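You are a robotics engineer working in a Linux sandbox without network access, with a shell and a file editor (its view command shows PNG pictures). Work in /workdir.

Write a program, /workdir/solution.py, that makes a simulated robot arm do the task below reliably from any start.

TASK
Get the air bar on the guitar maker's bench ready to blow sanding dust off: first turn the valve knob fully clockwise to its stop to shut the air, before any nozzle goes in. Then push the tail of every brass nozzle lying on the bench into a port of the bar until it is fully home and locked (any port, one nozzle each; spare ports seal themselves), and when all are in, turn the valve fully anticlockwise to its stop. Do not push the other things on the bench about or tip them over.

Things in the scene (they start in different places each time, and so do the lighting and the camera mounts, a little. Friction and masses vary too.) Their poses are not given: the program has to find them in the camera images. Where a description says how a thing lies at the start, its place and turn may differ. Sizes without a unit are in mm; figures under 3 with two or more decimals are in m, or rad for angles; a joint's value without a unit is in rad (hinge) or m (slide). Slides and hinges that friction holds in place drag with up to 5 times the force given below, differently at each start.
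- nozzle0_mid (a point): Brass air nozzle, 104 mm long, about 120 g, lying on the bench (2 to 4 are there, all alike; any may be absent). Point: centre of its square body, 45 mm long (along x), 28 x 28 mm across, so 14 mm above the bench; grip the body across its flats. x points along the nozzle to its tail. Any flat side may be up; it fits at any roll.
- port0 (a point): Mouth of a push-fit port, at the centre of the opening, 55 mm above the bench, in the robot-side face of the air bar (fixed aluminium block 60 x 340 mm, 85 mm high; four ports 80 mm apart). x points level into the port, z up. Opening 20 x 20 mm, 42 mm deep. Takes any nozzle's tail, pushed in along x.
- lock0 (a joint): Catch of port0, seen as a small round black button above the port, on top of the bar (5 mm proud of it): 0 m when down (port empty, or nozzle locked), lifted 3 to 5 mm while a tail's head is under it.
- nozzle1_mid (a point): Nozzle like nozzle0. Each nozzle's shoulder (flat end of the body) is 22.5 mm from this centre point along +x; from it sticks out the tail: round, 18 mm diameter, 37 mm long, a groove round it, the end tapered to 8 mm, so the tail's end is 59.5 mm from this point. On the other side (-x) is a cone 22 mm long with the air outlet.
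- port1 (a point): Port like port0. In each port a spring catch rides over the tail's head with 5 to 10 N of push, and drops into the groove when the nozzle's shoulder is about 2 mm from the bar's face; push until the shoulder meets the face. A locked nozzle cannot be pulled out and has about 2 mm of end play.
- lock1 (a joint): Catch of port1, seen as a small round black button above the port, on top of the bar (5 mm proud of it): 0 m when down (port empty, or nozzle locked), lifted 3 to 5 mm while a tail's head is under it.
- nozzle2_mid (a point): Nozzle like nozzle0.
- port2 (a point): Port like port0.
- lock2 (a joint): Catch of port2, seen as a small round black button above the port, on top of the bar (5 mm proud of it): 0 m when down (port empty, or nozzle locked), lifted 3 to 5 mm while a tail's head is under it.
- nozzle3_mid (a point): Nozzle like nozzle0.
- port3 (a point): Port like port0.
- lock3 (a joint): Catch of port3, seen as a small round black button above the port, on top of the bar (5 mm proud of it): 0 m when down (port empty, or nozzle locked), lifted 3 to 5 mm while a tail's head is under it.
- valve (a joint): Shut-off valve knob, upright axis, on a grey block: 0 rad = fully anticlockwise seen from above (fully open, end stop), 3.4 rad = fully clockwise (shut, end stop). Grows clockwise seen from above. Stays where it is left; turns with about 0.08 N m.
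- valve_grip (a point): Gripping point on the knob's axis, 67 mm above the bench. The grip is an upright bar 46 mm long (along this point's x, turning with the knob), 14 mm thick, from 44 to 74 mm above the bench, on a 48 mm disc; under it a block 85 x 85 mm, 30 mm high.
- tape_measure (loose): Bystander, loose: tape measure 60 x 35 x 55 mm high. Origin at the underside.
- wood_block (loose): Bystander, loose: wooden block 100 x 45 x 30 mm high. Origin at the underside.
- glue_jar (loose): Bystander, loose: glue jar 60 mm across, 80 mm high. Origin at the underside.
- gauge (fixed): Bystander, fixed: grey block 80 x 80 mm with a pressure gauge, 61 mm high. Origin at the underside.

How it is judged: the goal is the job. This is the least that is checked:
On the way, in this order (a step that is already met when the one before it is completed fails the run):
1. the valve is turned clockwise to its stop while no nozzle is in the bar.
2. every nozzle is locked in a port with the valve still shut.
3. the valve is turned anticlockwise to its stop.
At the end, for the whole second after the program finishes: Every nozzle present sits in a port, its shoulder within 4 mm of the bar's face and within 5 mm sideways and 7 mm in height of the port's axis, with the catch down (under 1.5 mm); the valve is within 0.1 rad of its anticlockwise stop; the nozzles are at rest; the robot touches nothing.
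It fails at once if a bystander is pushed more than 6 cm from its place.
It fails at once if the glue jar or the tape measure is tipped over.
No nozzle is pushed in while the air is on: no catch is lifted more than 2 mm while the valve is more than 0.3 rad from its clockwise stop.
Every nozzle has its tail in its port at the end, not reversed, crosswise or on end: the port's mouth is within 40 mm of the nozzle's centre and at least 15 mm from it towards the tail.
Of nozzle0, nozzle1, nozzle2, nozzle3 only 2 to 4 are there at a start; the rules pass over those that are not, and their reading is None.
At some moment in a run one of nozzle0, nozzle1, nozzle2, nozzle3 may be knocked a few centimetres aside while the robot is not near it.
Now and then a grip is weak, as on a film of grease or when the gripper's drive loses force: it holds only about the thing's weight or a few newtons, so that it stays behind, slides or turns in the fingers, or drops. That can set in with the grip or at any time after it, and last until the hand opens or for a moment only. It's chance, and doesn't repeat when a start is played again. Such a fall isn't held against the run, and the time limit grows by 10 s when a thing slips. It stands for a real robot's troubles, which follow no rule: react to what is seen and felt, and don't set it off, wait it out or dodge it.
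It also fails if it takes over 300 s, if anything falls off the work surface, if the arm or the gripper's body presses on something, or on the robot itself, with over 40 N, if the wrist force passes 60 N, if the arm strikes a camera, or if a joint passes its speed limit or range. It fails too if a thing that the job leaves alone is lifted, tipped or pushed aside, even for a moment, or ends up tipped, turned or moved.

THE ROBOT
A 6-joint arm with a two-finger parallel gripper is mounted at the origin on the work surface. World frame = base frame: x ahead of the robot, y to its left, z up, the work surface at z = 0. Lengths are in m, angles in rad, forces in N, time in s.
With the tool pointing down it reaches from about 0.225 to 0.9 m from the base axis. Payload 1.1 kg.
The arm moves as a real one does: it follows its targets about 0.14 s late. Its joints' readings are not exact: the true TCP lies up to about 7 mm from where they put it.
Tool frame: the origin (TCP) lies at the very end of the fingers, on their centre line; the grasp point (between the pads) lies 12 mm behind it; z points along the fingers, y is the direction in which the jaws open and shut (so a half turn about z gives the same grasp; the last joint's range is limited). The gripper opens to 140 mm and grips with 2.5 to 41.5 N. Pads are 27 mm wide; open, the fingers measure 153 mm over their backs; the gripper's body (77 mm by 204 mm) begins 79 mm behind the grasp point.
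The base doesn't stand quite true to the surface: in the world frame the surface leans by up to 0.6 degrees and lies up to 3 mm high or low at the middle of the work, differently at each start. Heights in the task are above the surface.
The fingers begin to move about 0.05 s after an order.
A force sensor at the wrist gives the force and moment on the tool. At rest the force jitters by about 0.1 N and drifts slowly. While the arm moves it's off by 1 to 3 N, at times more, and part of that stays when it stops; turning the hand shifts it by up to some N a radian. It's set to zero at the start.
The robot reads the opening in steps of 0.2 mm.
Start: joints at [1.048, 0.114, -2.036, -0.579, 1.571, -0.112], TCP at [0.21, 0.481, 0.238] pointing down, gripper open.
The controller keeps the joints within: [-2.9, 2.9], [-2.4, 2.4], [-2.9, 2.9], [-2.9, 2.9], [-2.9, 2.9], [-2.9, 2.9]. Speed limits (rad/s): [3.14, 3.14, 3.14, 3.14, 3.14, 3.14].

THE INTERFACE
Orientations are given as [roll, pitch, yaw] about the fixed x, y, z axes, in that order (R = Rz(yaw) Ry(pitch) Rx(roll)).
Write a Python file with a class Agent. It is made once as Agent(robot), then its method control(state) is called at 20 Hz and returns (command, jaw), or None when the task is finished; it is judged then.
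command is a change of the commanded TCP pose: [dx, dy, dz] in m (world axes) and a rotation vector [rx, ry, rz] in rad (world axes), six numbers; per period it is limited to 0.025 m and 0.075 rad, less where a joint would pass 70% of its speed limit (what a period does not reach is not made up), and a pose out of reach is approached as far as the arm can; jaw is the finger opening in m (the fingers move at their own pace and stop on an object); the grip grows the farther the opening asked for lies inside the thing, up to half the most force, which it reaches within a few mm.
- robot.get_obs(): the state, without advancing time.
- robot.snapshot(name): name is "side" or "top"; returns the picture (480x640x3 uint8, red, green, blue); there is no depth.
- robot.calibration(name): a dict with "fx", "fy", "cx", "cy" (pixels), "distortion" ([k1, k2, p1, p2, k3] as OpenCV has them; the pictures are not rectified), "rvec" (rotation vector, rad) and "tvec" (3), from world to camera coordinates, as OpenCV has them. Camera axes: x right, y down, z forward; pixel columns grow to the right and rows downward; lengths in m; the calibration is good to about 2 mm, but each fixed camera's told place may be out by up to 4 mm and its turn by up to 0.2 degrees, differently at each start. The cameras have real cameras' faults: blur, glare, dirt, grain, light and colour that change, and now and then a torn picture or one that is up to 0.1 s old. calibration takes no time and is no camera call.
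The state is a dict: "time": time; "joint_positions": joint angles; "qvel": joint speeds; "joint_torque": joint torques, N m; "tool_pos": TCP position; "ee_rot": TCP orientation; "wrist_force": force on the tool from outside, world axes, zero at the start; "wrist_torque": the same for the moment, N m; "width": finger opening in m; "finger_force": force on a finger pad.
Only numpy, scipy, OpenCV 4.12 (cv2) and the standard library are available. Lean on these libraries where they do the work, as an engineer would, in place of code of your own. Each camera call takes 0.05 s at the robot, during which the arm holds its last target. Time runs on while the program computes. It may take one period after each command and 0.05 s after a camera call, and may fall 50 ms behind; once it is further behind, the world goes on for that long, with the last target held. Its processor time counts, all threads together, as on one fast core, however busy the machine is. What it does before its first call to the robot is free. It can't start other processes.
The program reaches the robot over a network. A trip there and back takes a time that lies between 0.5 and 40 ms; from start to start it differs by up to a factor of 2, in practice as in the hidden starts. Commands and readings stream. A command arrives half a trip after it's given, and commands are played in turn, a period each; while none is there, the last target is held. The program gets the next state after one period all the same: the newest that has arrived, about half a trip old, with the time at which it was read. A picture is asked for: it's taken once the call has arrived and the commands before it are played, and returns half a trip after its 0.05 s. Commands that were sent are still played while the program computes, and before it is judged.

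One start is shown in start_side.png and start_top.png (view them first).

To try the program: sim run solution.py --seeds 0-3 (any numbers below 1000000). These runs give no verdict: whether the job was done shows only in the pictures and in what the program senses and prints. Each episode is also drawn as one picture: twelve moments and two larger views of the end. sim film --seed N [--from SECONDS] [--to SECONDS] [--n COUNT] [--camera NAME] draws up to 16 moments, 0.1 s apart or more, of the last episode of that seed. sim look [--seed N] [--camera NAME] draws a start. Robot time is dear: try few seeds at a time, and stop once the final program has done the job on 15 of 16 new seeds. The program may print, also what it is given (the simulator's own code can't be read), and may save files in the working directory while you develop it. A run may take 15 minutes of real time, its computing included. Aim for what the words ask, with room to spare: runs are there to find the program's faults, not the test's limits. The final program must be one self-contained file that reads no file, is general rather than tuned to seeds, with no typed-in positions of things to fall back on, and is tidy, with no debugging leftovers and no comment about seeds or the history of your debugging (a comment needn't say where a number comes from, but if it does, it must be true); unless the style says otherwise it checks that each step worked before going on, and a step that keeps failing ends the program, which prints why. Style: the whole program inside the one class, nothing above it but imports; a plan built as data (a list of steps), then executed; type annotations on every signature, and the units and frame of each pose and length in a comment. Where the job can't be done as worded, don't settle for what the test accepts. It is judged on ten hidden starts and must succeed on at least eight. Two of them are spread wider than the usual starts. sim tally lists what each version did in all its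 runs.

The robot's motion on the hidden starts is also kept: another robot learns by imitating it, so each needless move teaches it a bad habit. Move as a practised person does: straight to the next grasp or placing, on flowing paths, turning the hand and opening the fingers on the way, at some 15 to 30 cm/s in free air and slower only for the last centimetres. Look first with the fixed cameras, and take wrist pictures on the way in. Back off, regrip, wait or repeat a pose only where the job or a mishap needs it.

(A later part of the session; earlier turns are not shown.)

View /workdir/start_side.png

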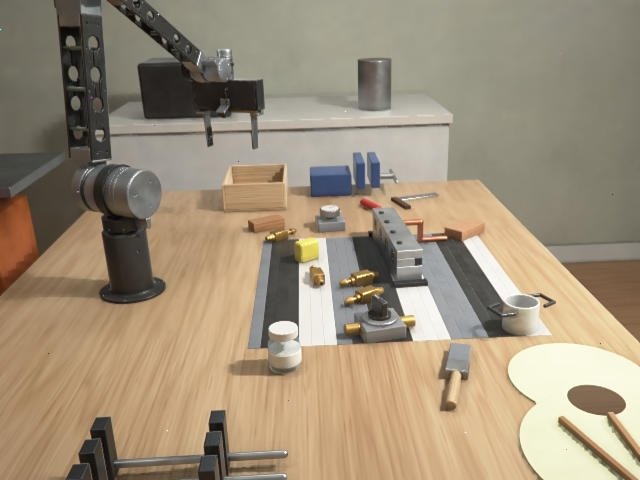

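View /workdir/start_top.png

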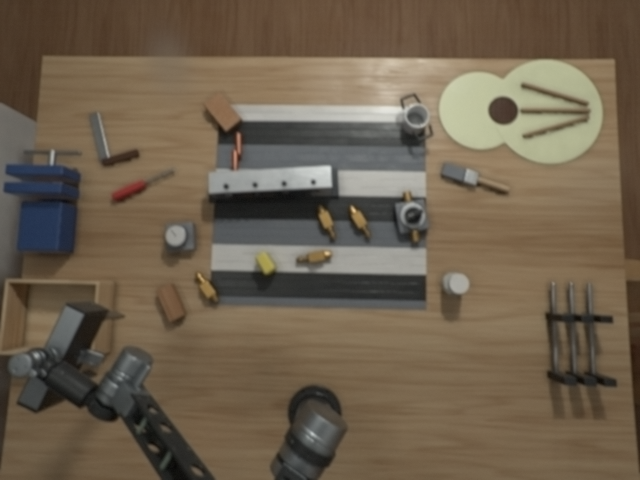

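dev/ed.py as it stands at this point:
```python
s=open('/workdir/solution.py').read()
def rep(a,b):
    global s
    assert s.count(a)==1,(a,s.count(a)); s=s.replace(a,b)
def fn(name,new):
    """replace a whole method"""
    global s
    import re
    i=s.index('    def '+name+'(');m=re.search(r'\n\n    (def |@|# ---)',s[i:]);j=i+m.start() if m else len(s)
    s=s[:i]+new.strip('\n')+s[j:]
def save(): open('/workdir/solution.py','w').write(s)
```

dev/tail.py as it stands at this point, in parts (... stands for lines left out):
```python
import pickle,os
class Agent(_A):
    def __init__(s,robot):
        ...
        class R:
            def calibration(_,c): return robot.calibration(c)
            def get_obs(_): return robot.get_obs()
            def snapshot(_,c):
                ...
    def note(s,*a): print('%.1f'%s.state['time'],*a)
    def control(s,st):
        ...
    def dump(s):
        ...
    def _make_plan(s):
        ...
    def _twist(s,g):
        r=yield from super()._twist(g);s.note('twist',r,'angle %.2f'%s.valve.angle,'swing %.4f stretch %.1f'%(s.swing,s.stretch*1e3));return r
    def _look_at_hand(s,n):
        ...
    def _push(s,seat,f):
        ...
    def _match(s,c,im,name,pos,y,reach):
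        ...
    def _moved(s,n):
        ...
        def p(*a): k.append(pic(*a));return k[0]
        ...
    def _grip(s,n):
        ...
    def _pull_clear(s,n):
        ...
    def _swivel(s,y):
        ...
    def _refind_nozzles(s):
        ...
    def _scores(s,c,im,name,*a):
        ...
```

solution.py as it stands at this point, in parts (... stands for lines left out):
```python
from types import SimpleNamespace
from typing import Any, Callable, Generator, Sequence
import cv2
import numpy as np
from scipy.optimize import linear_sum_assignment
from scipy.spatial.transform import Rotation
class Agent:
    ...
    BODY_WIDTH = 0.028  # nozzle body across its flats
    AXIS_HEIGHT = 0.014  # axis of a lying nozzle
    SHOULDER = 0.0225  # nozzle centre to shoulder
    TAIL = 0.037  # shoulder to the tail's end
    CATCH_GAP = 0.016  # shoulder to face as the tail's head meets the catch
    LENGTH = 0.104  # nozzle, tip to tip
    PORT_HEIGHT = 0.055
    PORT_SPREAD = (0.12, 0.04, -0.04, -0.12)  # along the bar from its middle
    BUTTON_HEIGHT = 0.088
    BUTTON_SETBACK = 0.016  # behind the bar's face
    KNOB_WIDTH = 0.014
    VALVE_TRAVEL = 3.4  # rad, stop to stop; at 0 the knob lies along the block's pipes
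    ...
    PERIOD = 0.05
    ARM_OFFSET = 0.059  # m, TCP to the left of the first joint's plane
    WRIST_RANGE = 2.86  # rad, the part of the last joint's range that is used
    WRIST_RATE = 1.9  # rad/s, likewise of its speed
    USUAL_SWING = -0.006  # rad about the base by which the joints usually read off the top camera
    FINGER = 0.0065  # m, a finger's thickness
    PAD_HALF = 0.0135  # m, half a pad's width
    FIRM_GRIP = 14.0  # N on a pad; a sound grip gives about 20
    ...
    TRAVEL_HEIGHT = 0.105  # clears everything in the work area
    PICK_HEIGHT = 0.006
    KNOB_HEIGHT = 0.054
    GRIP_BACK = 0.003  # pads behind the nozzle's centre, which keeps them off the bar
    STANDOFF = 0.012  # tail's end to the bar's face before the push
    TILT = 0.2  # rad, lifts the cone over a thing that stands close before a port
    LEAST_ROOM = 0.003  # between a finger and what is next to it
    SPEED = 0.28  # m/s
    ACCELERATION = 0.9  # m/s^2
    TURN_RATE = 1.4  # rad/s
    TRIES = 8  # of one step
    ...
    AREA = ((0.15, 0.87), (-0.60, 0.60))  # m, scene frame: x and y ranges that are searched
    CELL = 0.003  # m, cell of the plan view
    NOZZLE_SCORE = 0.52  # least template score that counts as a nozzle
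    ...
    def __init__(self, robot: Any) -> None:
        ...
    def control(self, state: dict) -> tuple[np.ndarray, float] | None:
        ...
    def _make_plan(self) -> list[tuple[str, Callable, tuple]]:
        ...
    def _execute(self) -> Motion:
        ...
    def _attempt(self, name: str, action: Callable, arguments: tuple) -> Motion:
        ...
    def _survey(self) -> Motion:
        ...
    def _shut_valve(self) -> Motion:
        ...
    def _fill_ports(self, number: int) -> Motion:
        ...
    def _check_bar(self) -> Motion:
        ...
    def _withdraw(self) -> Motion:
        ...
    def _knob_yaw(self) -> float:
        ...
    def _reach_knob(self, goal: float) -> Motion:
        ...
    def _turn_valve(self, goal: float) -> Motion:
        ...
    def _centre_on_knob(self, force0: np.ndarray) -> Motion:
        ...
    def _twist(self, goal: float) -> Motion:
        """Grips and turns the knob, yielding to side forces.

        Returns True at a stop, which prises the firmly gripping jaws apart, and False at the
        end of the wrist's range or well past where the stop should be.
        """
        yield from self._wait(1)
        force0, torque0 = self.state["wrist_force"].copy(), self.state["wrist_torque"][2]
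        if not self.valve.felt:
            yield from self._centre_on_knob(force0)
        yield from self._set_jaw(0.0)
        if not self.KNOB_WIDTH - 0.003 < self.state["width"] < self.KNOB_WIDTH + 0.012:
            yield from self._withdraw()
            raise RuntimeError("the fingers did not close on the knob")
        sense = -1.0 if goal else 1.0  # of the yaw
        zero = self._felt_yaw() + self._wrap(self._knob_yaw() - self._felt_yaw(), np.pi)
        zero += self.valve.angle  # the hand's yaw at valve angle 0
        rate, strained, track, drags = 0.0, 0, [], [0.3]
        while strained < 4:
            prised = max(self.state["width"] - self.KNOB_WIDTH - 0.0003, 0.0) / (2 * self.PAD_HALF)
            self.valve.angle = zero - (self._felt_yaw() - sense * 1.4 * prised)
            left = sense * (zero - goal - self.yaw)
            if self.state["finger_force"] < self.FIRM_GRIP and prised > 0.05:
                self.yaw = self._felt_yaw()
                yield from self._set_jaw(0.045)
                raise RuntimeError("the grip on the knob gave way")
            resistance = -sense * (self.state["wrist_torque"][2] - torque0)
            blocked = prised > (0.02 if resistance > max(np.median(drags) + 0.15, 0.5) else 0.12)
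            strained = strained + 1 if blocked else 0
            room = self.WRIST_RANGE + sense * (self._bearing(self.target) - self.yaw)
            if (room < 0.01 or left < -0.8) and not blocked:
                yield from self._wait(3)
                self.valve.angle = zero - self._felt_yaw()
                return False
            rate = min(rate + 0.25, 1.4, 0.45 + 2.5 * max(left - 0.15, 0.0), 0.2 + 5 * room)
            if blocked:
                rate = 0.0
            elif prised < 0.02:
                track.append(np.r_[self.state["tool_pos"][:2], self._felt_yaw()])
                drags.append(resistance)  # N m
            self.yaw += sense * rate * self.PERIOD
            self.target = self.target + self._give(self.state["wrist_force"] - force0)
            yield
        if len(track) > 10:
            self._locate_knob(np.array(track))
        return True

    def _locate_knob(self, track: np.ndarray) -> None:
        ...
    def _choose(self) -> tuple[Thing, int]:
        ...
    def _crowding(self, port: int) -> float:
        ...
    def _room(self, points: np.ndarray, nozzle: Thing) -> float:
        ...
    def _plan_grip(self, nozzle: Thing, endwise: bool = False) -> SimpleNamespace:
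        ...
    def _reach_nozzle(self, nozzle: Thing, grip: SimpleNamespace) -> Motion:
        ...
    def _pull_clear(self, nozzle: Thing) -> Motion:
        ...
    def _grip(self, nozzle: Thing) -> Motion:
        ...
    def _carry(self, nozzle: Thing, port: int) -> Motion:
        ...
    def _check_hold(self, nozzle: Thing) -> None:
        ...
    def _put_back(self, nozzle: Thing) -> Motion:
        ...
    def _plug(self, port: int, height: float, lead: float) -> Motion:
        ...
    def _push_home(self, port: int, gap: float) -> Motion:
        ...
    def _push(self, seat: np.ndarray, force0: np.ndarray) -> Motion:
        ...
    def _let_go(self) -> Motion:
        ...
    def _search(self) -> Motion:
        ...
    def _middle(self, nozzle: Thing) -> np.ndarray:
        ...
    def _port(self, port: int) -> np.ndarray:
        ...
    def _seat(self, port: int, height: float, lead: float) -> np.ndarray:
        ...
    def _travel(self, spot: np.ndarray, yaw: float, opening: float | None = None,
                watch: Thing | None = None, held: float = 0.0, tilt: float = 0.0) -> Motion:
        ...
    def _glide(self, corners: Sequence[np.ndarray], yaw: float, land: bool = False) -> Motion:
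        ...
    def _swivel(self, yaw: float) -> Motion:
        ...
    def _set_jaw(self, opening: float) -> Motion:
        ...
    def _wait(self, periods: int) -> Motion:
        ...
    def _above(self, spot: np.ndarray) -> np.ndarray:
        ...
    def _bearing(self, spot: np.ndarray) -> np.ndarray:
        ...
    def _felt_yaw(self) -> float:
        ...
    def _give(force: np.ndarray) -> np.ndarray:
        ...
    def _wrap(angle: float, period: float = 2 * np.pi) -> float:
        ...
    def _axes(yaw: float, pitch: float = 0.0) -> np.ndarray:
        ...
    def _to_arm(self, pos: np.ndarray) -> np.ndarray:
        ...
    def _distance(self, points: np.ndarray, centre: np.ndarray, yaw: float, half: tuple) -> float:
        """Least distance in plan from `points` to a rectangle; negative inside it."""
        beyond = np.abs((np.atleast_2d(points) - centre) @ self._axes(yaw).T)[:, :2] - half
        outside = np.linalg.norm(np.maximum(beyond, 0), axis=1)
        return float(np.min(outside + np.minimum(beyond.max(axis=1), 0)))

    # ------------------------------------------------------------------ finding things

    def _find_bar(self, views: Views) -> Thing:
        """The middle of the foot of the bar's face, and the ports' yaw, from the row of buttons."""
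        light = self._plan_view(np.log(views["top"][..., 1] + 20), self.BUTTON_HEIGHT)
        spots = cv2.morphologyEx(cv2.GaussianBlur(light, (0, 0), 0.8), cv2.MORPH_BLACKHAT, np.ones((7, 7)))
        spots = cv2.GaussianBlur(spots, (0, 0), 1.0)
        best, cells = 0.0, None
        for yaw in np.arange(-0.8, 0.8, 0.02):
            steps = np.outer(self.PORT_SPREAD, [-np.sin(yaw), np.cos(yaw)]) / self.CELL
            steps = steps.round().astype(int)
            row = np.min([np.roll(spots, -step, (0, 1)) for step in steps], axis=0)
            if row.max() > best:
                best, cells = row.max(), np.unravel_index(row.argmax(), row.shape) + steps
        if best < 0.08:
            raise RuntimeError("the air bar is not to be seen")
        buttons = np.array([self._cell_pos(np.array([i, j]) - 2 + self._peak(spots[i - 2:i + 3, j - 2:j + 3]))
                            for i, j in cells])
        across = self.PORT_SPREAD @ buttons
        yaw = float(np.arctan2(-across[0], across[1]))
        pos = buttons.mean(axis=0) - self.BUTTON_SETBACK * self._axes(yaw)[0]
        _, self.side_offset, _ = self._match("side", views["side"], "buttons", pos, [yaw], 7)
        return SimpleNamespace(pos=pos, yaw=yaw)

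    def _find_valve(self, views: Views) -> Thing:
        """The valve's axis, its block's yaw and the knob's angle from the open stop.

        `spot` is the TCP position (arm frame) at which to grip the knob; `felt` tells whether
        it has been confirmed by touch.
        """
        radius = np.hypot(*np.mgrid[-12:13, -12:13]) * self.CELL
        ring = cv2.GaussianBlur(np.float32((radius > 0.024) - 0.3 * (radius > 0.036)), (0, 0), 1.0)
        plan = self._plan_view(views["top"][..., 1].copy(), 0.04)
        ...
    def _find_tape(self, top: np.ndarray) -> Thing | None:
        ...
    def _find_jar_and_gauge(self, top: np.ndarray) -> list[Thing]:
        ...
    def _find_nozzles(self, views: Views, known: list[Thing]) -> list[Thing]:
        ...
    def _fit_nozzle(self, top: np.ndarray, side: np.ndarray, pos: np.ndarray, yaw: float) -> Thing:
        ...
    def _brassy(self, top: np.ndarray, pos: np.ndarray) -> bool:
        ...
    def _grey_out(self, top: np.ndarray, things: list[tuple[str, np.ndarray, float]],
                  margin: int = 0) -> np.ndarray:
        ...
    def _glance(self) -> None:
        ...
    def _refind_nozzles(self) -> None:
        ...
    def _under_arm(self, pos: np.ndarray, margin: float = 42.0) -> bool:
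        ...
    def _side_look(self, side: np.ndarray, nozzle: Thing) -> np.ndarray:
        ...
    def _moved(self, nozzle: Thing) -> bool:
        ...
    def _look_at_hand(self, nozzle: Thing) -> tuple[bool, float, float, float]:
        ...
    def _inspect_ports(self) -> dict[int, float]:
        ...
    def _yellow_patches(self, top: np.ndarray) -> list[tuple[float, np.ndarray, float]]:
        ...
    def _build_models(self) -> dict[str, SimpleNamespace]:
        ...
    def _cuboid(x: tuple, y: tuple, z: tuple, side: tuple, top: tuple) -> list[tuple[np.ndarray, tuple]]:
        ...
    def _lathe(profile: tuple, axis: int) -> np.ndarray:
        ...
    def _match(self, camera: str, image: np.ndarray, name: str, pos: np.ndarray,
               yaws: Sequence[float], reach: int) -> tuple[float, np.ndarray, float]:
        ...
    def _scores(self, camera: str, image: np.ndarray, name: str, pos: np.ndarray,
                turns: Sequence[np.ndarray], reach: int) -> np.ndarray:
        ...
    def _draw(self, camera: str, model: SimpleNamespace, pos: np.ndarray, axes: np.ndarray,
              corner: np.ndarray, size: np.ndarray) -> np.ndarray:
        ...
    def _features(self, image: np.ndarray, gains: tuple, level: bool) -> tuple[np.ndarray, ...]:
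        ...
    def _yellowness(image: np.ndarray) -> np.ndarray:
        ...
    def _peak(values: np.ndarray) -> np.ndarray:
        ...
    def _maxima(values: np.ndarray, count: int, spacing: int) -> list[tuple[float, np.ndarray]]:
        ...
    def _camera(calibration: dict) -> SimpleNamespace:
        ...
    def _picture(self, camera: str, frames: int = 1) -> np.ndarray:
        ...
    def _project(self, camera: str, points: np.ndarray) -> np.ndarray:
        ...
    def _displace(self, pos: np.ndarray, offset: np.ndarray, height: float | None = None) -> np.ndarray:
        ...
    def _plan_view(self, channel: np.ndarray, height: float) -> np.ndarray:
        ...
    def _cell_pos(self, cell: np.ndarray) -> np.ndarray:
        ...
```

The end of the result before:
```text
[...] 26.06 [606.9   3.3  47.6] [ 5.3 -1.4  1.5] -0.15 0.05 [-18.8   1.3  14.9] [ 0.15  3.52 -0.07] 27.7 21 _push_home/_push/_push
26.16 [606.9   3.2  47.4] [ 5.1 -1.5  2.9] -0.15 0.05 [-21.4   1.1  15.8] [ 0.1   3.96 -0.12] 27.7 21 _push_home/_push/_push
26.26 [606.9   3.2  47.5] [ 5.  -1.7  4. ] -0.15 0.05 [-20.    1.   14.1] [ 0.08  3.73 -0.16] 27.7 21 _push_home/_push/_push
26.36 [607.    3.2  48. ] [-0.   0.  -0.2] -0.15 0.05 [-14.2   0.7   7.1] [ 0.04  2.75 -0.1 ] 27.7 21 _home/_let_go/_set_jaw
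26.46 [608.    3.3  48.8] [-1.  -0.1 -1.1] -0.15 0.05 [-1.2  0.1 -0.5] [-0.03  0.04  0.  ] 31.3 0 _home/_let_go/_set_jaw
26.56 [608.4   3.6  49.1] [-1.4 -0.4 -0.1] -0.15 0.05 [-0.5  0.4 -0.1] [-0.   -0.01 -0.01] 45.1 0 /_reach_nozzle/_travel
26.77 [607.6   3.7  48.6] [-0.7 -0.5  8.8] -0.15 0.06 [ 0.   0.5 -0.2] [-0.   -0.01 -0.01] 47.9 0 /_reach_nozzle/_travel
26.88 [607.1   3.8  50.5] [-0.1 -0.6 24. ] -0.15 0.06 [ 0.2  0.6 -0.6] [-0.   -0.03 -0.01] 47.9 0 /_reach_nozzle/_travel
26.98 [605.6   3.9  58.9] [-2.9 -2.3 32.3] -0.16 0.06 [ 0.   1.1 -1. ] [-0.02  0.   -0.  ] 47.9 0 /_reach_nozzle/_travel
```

```bash
cd /workdir/dev && cat off.py cap.py common.py; ls ../data | head -50
```

```text
from common import *
sys.path.insert(0,'/workdir')
from solution import Agent
import time
N={n:[(x,y,w+np.pi*(i==28)) for x,y,w,i in v] for n,v in pickle.load(open('/workdir/dev/lab.pkl','rb')).items()}
class R:
    def __init__(s,d): s.d=d;s.i=0
    def calibration(s,c): return s.d['cal'][c]
    def get_obs(s): return s.d['obs']
    def snapshot(s,c): s.i+=1; return s.d[c][s.i%4]
if __name__=='__main__':
  for n,d in enumerate(load()):
    a=Agent(R(d));t=time.process_time();list(a._survey());t1=time.process_time()
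    print(n,'t %.2f'%(t1-t),'side',a.side_offset.round(1),'valve %.2f %.2f'%(a.valve.yaw,a.valve.angle),[(b.pos[:2].round(3).tolist(),b.half[0]) for b in a.bystanders],'crowd',[round(a._crowding(p)*1e3) for p in range(4)])
    for z in a.loose:
        m=[np.cos(q[2]-z.yaw) for q in N.get(n,[]) if np.hypot(*(z.pos[:2]-q[:2]))<.02]
        print('     ',z.pos[:2].round(3),'%.2f s %.2f'%(z.yaw,z.score),round(a._plan_grip(z).room*1e3),'ok' if m and m[0]>.9 else 'FLIP' if m else 'FALSE')
    t=time.process_time();a._glance();print('      upd %.2f'%(time.process_time()-t),len(a.loose),len(N.get(n,[])))
import numpy as np, pickle, os, time
class Agent:
    def __init__(self, robot):
        self.r=robot
        d={'obs':robot.get_obs(),'cal':{c:robot.calibration(c) for c in('top','side')},'top':[],'side':[]}
        for i in range(4):
            for c in('top','side'): d[c].append(robot.snapshot(c))
        n=len(os.listdir('/workdir/data'))
        pickle.dump(d,open(f'/workdir/data/c{n:02d}.pkl','wb'))
        print(n,d['obs'],d['cal'],robot.get_obs()['time'])
    def control(self,s): return None
import pickle,cv2,numpy as np,glob,sys
def load(): return [pickle.load(open(f,'rb')) for f in sorted(glob.glob('/workdir/data/c*.pkl'))]
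def proj(k,P):
    K=np.array([[k['fx'],0,k['cx']],[0,k['fy'],k['cy']],[0,0,1]])
    return cv2.projectPoints(np.asarray(P,float).reshape(-1,3),k['rvec'],k['tvec'],K,k['distortion'])[0].reshape(np.shape(P)[:-1]+(2,))
def rect(k,im,z,xs,ys):
    X,Y=np.meshgrid(xs,ys,indexing='ij')
    uv=proj(k,np.stack([X,Y,np.full_like(X,z)],-1)).astype(np.float32)
    return cv2.remap(im,uv,None,cv2.INTER_CUBIC)
def grid(ims,n):
    ims=list(ims)
    while len(ims)%n: ims.append(np.zeros_like(ims[0]))
    return np.vstack([np.hstack(ims[i:i+n]) for i in range(0,len(ims),n)])
c00.pkl
c01.pkl
c02.pkl
c03.pkl
c04.pkl
c05.pkl
c06.pkl
c07.pkl
c08.pkl
c09.pkl
c10.pkl
c11.pkl
c12.pkl
c13.pkl
c14.pkl
c15.pkl
c16.pkl
c17.pkl
c18.pkl
c19.pkl
c20.pkl
c21.pkl
c22.pkl
c23.pkl
c24.pkl
c25.pkl
c26.pkl
c27.pkl
c28.pkl
c29.pkl
c30.pkl
c31.pkl
c32.pkl
c33.pkl
c34.pkl
c35.pkl
```

```bash
cd /workdir && sed -i "s/^        print(n.*$//; s/n=len(os.listdir('\/workdir\/data'))/n=int(time.time()*1000)%10**8/; s/c{n:02d}/cz{n}/" dev/cap.py && sim run dev/cap.py --seeds 200-235 2>&1 | tail -3; ls data | wc -l
cd dev; cat > bar.py <<'E'
from off import *
D=load()
l=pickle.load(open('../logs/20.pkl','rb'));P=[cv2.imdecode(p[2],1) for p in l['P'][:4]]
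D.append(dict(cal=l['cal'],obs=l['L'][0],top=P[:3]+P[:1],side=[P[3]]*4))
o=[];res=[]
for n,d in enumerate(D):
    a=Agent(R(d));v={'top':a._picture('top',3),'side':a._picture('side')};t=time.process_time();b=a._find_bar(v);t=time.process_time()-t
    s=a._match('side',v['side'],'buttons',b.pos,[b.yaw],7)[0];s2=a._match('top',v['top'],'buttons',b.pos,[b.yaw],1)[0]
    print(n,b.pos[:2].round(4),'%.3f side %.2f top %.2f t %.3f'%(b.yaw,s,s2,t),a.side_offset.round(1));res.append([*b.pos[:2],b.yaw])
pickle.dump(res,open(sys.argv[1],'wb'))
E
python3 bar.py bar0.pkl
```

```text
seed 235: ran (1.74 s)
  peaks (forces smoothed over 0.04 s; joint_speed as a share of its limit): {'wrist_N': 0.02, 'joint_speed': 0.0}
36 run
72
0 [0.6379 0.0395] -0.158 side 0.63 top 0.70 t 0.100 [-1.6 -0.6]
1 [ 0.6584 -0.003 ] 0.027 side 0.54 top 0.79 t 0.086 [-0.   2.8]
2 [ 0.6499 -0.0976] -0.137 side 0.47 top 0.73 t 0.079 [ 0.5 -0.3]
3 [0.5965 0.1121] 0.143 side 0.52 top 0.67 t 0.081 [2.9 3.4]
4 [ 0.6703 -0.0137] -0.132 side 0.69 top 0.79 t 0.082 [-1.7  0. ]
5 [0.6163 0.0096] -0.072 side 0.52 top 0.71 t 0.092 [ 0.4 -0.1]
6 [0.6561 0.0738] -0.037 side 0.69 top 0.77 t 0.086 [ 1.1 -0.2]
7 [0.6647 0.083 ] 0.089 side 0.53 top 0.77 t 0.081 [-0.1  2.7]
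8 [0.5785 0.0588] -0.087 side 0.52 top 0.64 t 0.081 [-1.3 -0.7]
9 [0.647  0.0152] 0.088 side 0.50 top 0.69 t 0.080 [-3.9  1. ]
10 [ 0.6704 -0.0689] -0.117 side 0.51 top 0.74 t 0.079 [-0.5 -1.6]
11 [ 0.6254 -0.0956] -0.149 side 0.52 top 0.65 t 0.080 [ 2.3 -0.2]
12 [ 0.6522 -0.0594] -0.103 side 0.74 top 0.74 t 0.081 [-3.3 -0.9]
13 [0.649  0.0299] -0.076 side 0.66 top 0.73 t 0.079 [-1.7  0.6]
14 [0.6487 0.0045] 0.118 side 0.36 top 0.71 t 0.081 [0.3 2.6]
15 [0.5855 0.0163] -0.147 side 0.55 top 0.63 t 0.079 [0.7 2.6]
16 [0.5992 0.0507] -0.140 side 0.67 top 0.65 t 0.080 [-0.8  0. ]
17 [ 0.579  -0.1155] -0.050 side 0.70 top 0.72 t 0.091 [-0. -1.]
18 [0.6039 0.1436] -0.134 side 0.59 top 0.57 t 0.085 [-0.2 -2.8]
19 [ 0.586  -0.0393] -0.043 side 0.55 top 0.66 t 0.081 [1.2 0.9]
20 [ 0.5891 -0.0285] 0.046 side 0.54 top 0.66 t 0.080 [-0.3  0.3]
21 [ 0.6485 -0.0294] -0.132 side 0.38 top 0.70 t 0.082 [-1.4  2.8]
22 [ 0.6634 -0.0961] -0.124 side 0.77 top 0.68 t 0.084 [-3.1 -0.8]
23 [0.5737 0.0773] 0.011 side 0.54 top 0.73 t 0.080 [-0.3  1.5]
24 [ 0.6544 -0.0668] 0.000 side 0.56 top 0.77 t 0.082 [1.2 3.4]
25 [ 0.6116 -0.128 ] -0.039 side 0.59 top 0.73 t 0.086 [ 3.1 -0.8]
26 [0.6644 0.0284] -0.056 side 0.44 top 0.71 t 0.080 [-2.8 -0. ]
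27 [ 0.5919 -0.0019] 0.065 side 0.43 top 0.67 t 0.080 [1.6 1.7]
28 [ 0.6454 -0.0973] -0.069 side 0.68 top 0.81 t 0.079 [0.6 0.2]
29 [ 0.6632 -0.0225] 0.033 side 0.56 top 0.77 t 0.081 [1.6 1.1]
30 [ 0.6064 -0.0608] -0.010 side 0.53 top 0.67 t 0.081 [-5.1  0.5]
31 [0.665  0.0203] -0.147 side 0.73 top 0.69 t 0.080 [0.8 0.4]
32 [ 0.6312 -0.1055] -0.079 side 0.68 top 0.71 t 0.080 [0.5 2.6]
33 [ 0.6654 -0.0205] -0.056 side 0.73 top 0.75 t 0.081 [ 1.3 -1.5]
34 [0.6327 0.1349] 0.048 side 0.66 top 0.78 t 0.081 [2.1 1. ]
35 [0.651  0.0682] 0.142 side 0.57 top 0.71 t 0.082 [-1.   2.4]
36 [0.6406 0.033 ] -0.080 side 0.43 top 0.75 t 0.082 [ 2.  -0.6]
37 [0.6711 0.0341] 0.060 side 0.63 top 0.83 t 0.081 [2.  0.1]
38 [0.5739 0.0321] -0.102 side 0.67 top 0.65 t 0.079 [ 2.2 -2.1]
39 [ 0.66   -0.0536] 0.027 side 0.67 top 0.79 t 0.082 [ 2. -0.]
40 [0.6092 0.052 ] -0.100 side 0.73 top 0.68 t 0.081 [-0.   0.2]
41 [ 0.6757 -0.0467] -0.087 side 0.71 top 0.74 t 0.080 [ 0.3 -1.1]
42 [ 0.6308 -0.0746] -0.055 side 0.74 top 0.73 t 0.080 [2.3 0.9]
43 [0.5926 0.0663] 0.027 side 0.50 top 0.65 t 0.080 [-0.  -0.4]
44 [0.5769 0.0118] -0.157 side 0.66 top 0.71 t 0.082 [ 1.5 -2.1]
45 [ 0.6687 -0.0189] 0.013 side 0.40 top 0.81 t 0.081 [ 2.6 -0.2]
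46 [0.5931 0.0613] 0.039 side 0.52 top 0.67 t 0.080 [-1.2 -1.9]
47 [ 0.6208 -0.1198] 0.044 side 0.46 top 0.69 t 0.081 [ 3.3 -0. ]
48 [ 0.5987 -0.1152] 0.092 side 0.40 top 0.66 t 0.089 [0.6 1.1]
49 [0.6439 0.0242] -0.030 side 0.44 top 0.73 t 0.083 [0.4 1.4]
50 [ 0.6474 -0.0531] 0.113 side 0.53 top 0.75 t 0.079 [ 1.  -1.2]
51 [0.6589 0.0177] 0.128 side 0.54 top 0.74 t 0.080 [ 0.5 -3.1]
52 [ 0.6645 -0.0121] 0.032 side 0.45 top 0.79 t 0.081 [0.9 2.5]
53 [ 0.5946 -0.0233] 0.051 side 0.27 top 0.67 t 0.081 [-1.2  0.6]
54 [0.5968 0.0444] 0.045 side 0.40 top 0.67 t 0.080 [-0.6 -2.1]
55 [ 0.5905 -0.0741] 0.156 side 0.56 top 0.62 t 0.080 [2.9 2.3]
56 [0.6687 0.0067] 0.133 side 0.55 top 0.72 t 0.081 [0.3 3.4]
57 [0.5427 0.0055] 0.120 side 0.57 top 0.65 t 0.079 [0.1 3.1]
58 [0.6636 0.0562] 0.053 side 0.71 top 0.88 t 0.081 [2.7 2.9]
59 [0.6587 0.0518] -0.061 side 0.62 top 0.76 t 0.079 [-1.3  0.8]
60 [ 0.5494 -0.1265] -0.123 side 0.55 top 0.67 t 0.080 [-1.3  0.3]
61 [ 0.5944 -0.0949] -0.087 side 0.74 top 0.68 t 0.080 [-0.   1.9]
62 [ 0.6204 -0.0962] 0.106 side 0.54 top 0.72 t 0.080 [-2.2 -1.3]
63 [0.6277 0.114 ] -0.042 side 0.66 top 0.76 t 0.082 [0.3 1.9]
64 [ 0.6581 -0.0068] -0.076 side 0.63 top 0.71 t 0.079 [-0.   2.1]
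65 [ 0.5495 -0.063 ] -0.061 side 0.65 top 0.71 t 0.080 [-0.4  2.3]
66 [ 0.6199 -0.0465] 0.158 side 0.54 top 0.72 t 0.082 [-1.2  1.7]
67 [ 0.6622 -0.0442] -0.029 side 0.70 top 0.79 t 0.080 [-3.9  0.1]
68 [0.6523 0.0304] -0.076 side 0.46 top 0.74 t 0.079 [4.4 1.3]
69 [0.5852 0.0849] -0.018 side 0.45 top 0.67 t 0.080 [1.9 1.3]
70 [ 0.6059 -0.0377] -0.067 side 0.53 top 0.67 t 0.080 [-0.9  1.4]
71 [ 0.6173 -0.136 ] -0.129 side 0.62 top 0.62 t 0.079 [-1.8  0.2]
72 [0.5745 0.0485] -0.039 side 0.14 top 0.24 t 0.079 [-1.6  3.8]
```

```bash
cd /workdir/dev && cat > e10.py <<'E'
from ed import *
fn('_find_bar','''
    def _find_bar(self, views: Views) -> Thing:
        """The middle of the foot of the bar's face, and the ports' yaw, from the row of buttons."""
        light = self._plan_view(np.log(views["top"][..., 1] + 20), self.BUTTON_HEIGHT)
        dark = cv2.morphologyEx(cv2.GaussianBlur(light, (0, 0), 0.8), cv2.MORPH_BLACKHAT, np.ones((7, 7)))
        dark = cv2.GaussianBlur(dark, (0, 0), 1.0)
        spots = cv2.morphologyEx(dark, cv2.MORPH_TOPHAT, np.ones((1, 11)))  # without lines along the bar
        yaws = np.arange(-0.8, 0.8, 0.02)
        steps = [np.round(np.outer(self.PORT_SPREAD, [-np.sin(yaw), np.cos(yaw)]) / self.CELL).astype(int)
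                 for yaw in yaws]
        rows = np.array([np.min([np.roll(spots, -step, (0, 1)) for step in row], axis=0) for row in steps])
        fits = []
        for _, middle in self._maxima(rows.max(axis=0), 3, 6):
            cells = np.clip(middle + steps[rows[:, middle[0], middle[1]].argmax()], 2, np.array(dark.shape) - 3)
            buttons = np.array([self._cell_pos(np.array([i, j]) - 2 + self._peak(dark[i - 2:i + 3, j - 2:j + 3]))
                                for i, j in cells])
            across = self.PORT_SPREAD @ buttons
            yaw = float(np.arctan2(-across[0], across[1]))
            pos = buttons.mean(axis=0) - self.BUTTON_SETBACK * self._axes(yaw)[0]
            score, offset, _ = self._match("side", views["side"], "buttons", pos, [yaw], 7)
            fits.append((score + 2 * self._match("top", views["top"], "buttons", pos, [yaw], 1)[0], pos, yaw, offset))
        score, pos, yaw, self.side_offset = fits[int(np.argmax([fit[0] for fit in fits]))]
        if score < 1.1:
            raise RuntimeError("the air bar is not to be seen")
        return SimpleNamespace(pos=pos, yaw=yaw)
''')
rep('''            elif prised < 0.02:
                track.append(np.r_[self.state["tool_pos"][:2], self._felt_yaw()])
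                drags.append(resistance)  # N m
''','''            elif resistance < 0.5:
                track.append(np.r_[self.state["tool_pos"][:2], self._felt_yaw()])
                drags.append(resistance)  # N m
''')
save()
E
python3 e10.py; python3 bar.py bar1.pkl | tail -2; python3 -c "
import pickle,numpy as np
a,b=[np.array(pickle.load(open(f,'rb'))) for f in('bar0.pkl','bar1.pkl')];print(np.abs(a-b)[:-1].max(0))"
cat > sheet.py <<'E'
from off import *
D=load()[36:];o=[]
for n,d in enumerate(D):
    a=Agent(R(d))
    try: list(a._survey())
    except RuntimeError as e: print(n,'FAIL',e)
    im=a._picture('top').clip(0,255).astype(np.uint8);k=2
    im=cv2.resize(im,None,fx=k,fy=k,interpolation=cv2.INTER_CUBIC)[...,::-1].copy()
    pp=lambda p:tuple(((a._project('top',np.array(p))+.5)*k).astype(int))
    for z in a.loose: cv2.circle(im,pp(z.pos+.07*a._axes(z.yaw)[0]),3,(0,0,255),-1);cv2.circle(im,pp(z.pos),1,(255,0,0),-1)
    for b in a.bystanders: cv2.circle(im,pp(b.pos+[0,0,.06]),3,(0,255,0),-1)
    v=a.valve;cv2.line(im,pp(v.pos+[0,0,.074]+.04*a._axes(a._knob_yaw())[0]),pp(v.pos+[0,0,.074]+.07*a._axes(a._knob_yaw())[0]),(255,0,255),2)
    im=im[330:680,230:980];cv2.putText(im,str(n),(4,22),0,.8,(0,0,255),2);o.append(cv2.resize(im,None,fx=.8,fy=.8,interpolation=cv2.INTER_AREA))
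    print(n,'angle %.2f'%v.angle,[round(z.score,2) for z in a.loose],[round(a._plan_grip(z).room*1e3) for z in a.loose],len(a.bystanders),[round(a._crowding(p)*1e3) for p in range(4)])
for i in range(3): cv2.imwrite(f'../pics/s{i}.png',grid(o[12*i:12*i+12],3))
E
python3 sheet.py
```

```text
71 [ 0.6173 -0.136 ] -0.129 side 0.62 top 0.62 t 0.105 [-1.8  0.2]
72 [0.5245 0.0932] -0.065 side 0.35 top 0.68 t 0.114 [-1.   3.8]
[0. 0. 0.]
0 angle 1.83 [0.7, 0.68, 0.64] [13, 13, 13] 3 [0, 0, 0, 0]
1 angle 1.42 [0.73, 0.66] [13, 13] 3 [0, 0, 0, 0]
2 angle 1.98 [0.69, 0.68] [13, 13] 3 [0, 0, 0, 0]
3 angle 1.51 [0.7, 0.69] [11, 13] 3 [0, 0, 0, 0]
4 angle 1.92 [0.74, 0.69, 0.66, 0.69] [13, 13, 13, 13] 3 [0, 0, 0, 0]
5 angle 1.44 [0.67, 0.66, 0.72] [13, 13, 13] 2 [0, 0, 0, 0]
6 angle 1.43 [0.72, 0.79, 0.72, 0.74] [13, 13, 13, 13] 3 [16, 0, 0, 0]
7 angle 1.77 [0.73, 0.7, 0.69, 0.67] [13, 13, 13, 13] 3 [0, 0, 5, 0]
8 angle 1.43 [0.69, 0.68, 0.67] [13, 13, 13] 3 [0, 0, 0, 0]
9 angle 1.50 [0.66, 0.71, 0.75, 0.72] [13, 13, 13, 13] 3 [0, 0, 0, 0]
10 angle 2.29 [0.72, 0.67] [13, 13] 3 [0, 0, 0, 0]
11 angle 1.72 [0.74, 0.69, 0.66] [13, 13, 13] 3 [14, 0, 0, 13]
12 angle 1.71 [0.74, 0.7, 0.71] [13, 13, 13] 3 [0, 0, 0, 25]
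13 angle 1.48 [0.72, 0.7, 0.71] [13, 13, 13] 3 [0, 0, 0, 0]
14 angle 1.88 [0.77, 0.71, 0.66, 0.66] [13, 13, 13, 12] 3 [0, 0, 0, 0]
15 angle 1.84 [0.7, 0.74, 0.68, 0.68] [13, 13, 13, 13] 3 [0, 0, 0, 0]
16 angle 1.70 [0.72, 0.76, 0.68, 0.71] [13, 13, 13, 13] 3 [0, 0, 0, 0]
17 angle 1.92 [0.73, 0.7] [13, 13] 3 [0, 31, 0, 0]
18 angle 1.88 [0.71, 0.71, 0.77, 0.65] [13, 13, 13, 13] 3 [0, 0, 0, 0]
19 angle 1.90 [0.72, 0.68, 0.69, 0.63] [13, 13, 13, 13] 3 [0, 0, 0, 0]
20 angle 1.55 [0.74, 0.76, 0.73, 0.56] [13, 13, 13, 13] 3 [0, 0, 0, 0]
21 angle 1.30 [0.62, 0.71, 0.74, 0.71, 0.65] [13, 13, 13, 13, 13] 3 [0, 0, 0, 0]
22 angle 1.39 [0.76, 0.71, 0.72] [13, 13, 13] 3 [0, 0, 0, 0]
23 angle 1.77 [0.75, 0.75, 0.68, 0.73] [13, 13, 13, 13] 3 [0, 0, 0, 0]
24 angle 1.91 [0.71, 0.72, 0.64] [13, 13, 13] 3 [0, 0, 0, 0]
25 angle 1.59 [0.74, 0.68] [13, 13] 3 [0, 0, 0, 0]
26 angle 1.38 [0.68, 0.69, 0.66, 0.71] [13, 13, 13, 13] 3 [0, 0, 0, 17]
27 angle 1.61 [0.72, 0.72] [13, 13] 3 [0, 0, 0, 0]
28 angle 1.41 [0.73, 0.77, 0.71, 0.69] [13, 13, 13, 13] 3 [0, 0, 0, 0]
29 angle 2.00 [0.7, 0.68, 0.71] [13, 13, 13] 3 [0, 0, 0, 0]
30 angle 1.50 [0.73, 0.72] [13, 13] 3 [0, 0, 0, 0]
31 angle 1.38 [0.73, 0.74, 0.76, 0.66] [13, 13, 13, 10] 3 [0, 0, 0, 0]
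32 angle 1.74 [0.77, 0.7, 0.62] [13, 13, 9] 3 [0, 0, 0, 0]
33 angle 1.58 [0.77, 0.67, 0.69, 0.7] [13, 9, 13, 13] 3 [0, 0, 16, 0]
34 angle 1.65 [0.73, 0.77, 0.71] [13, 13, 13] 3 [0, 0, 26, 0]
35 angle 1.32 [0.76, 0.71, 0.76, 0.65] [13, 13, 13, 13] 3 [0, 0, 0, 0]
```

View /workdir/pics/s0.png

View /workdir/pics/s1.png

View /workdir/pics/s2.png

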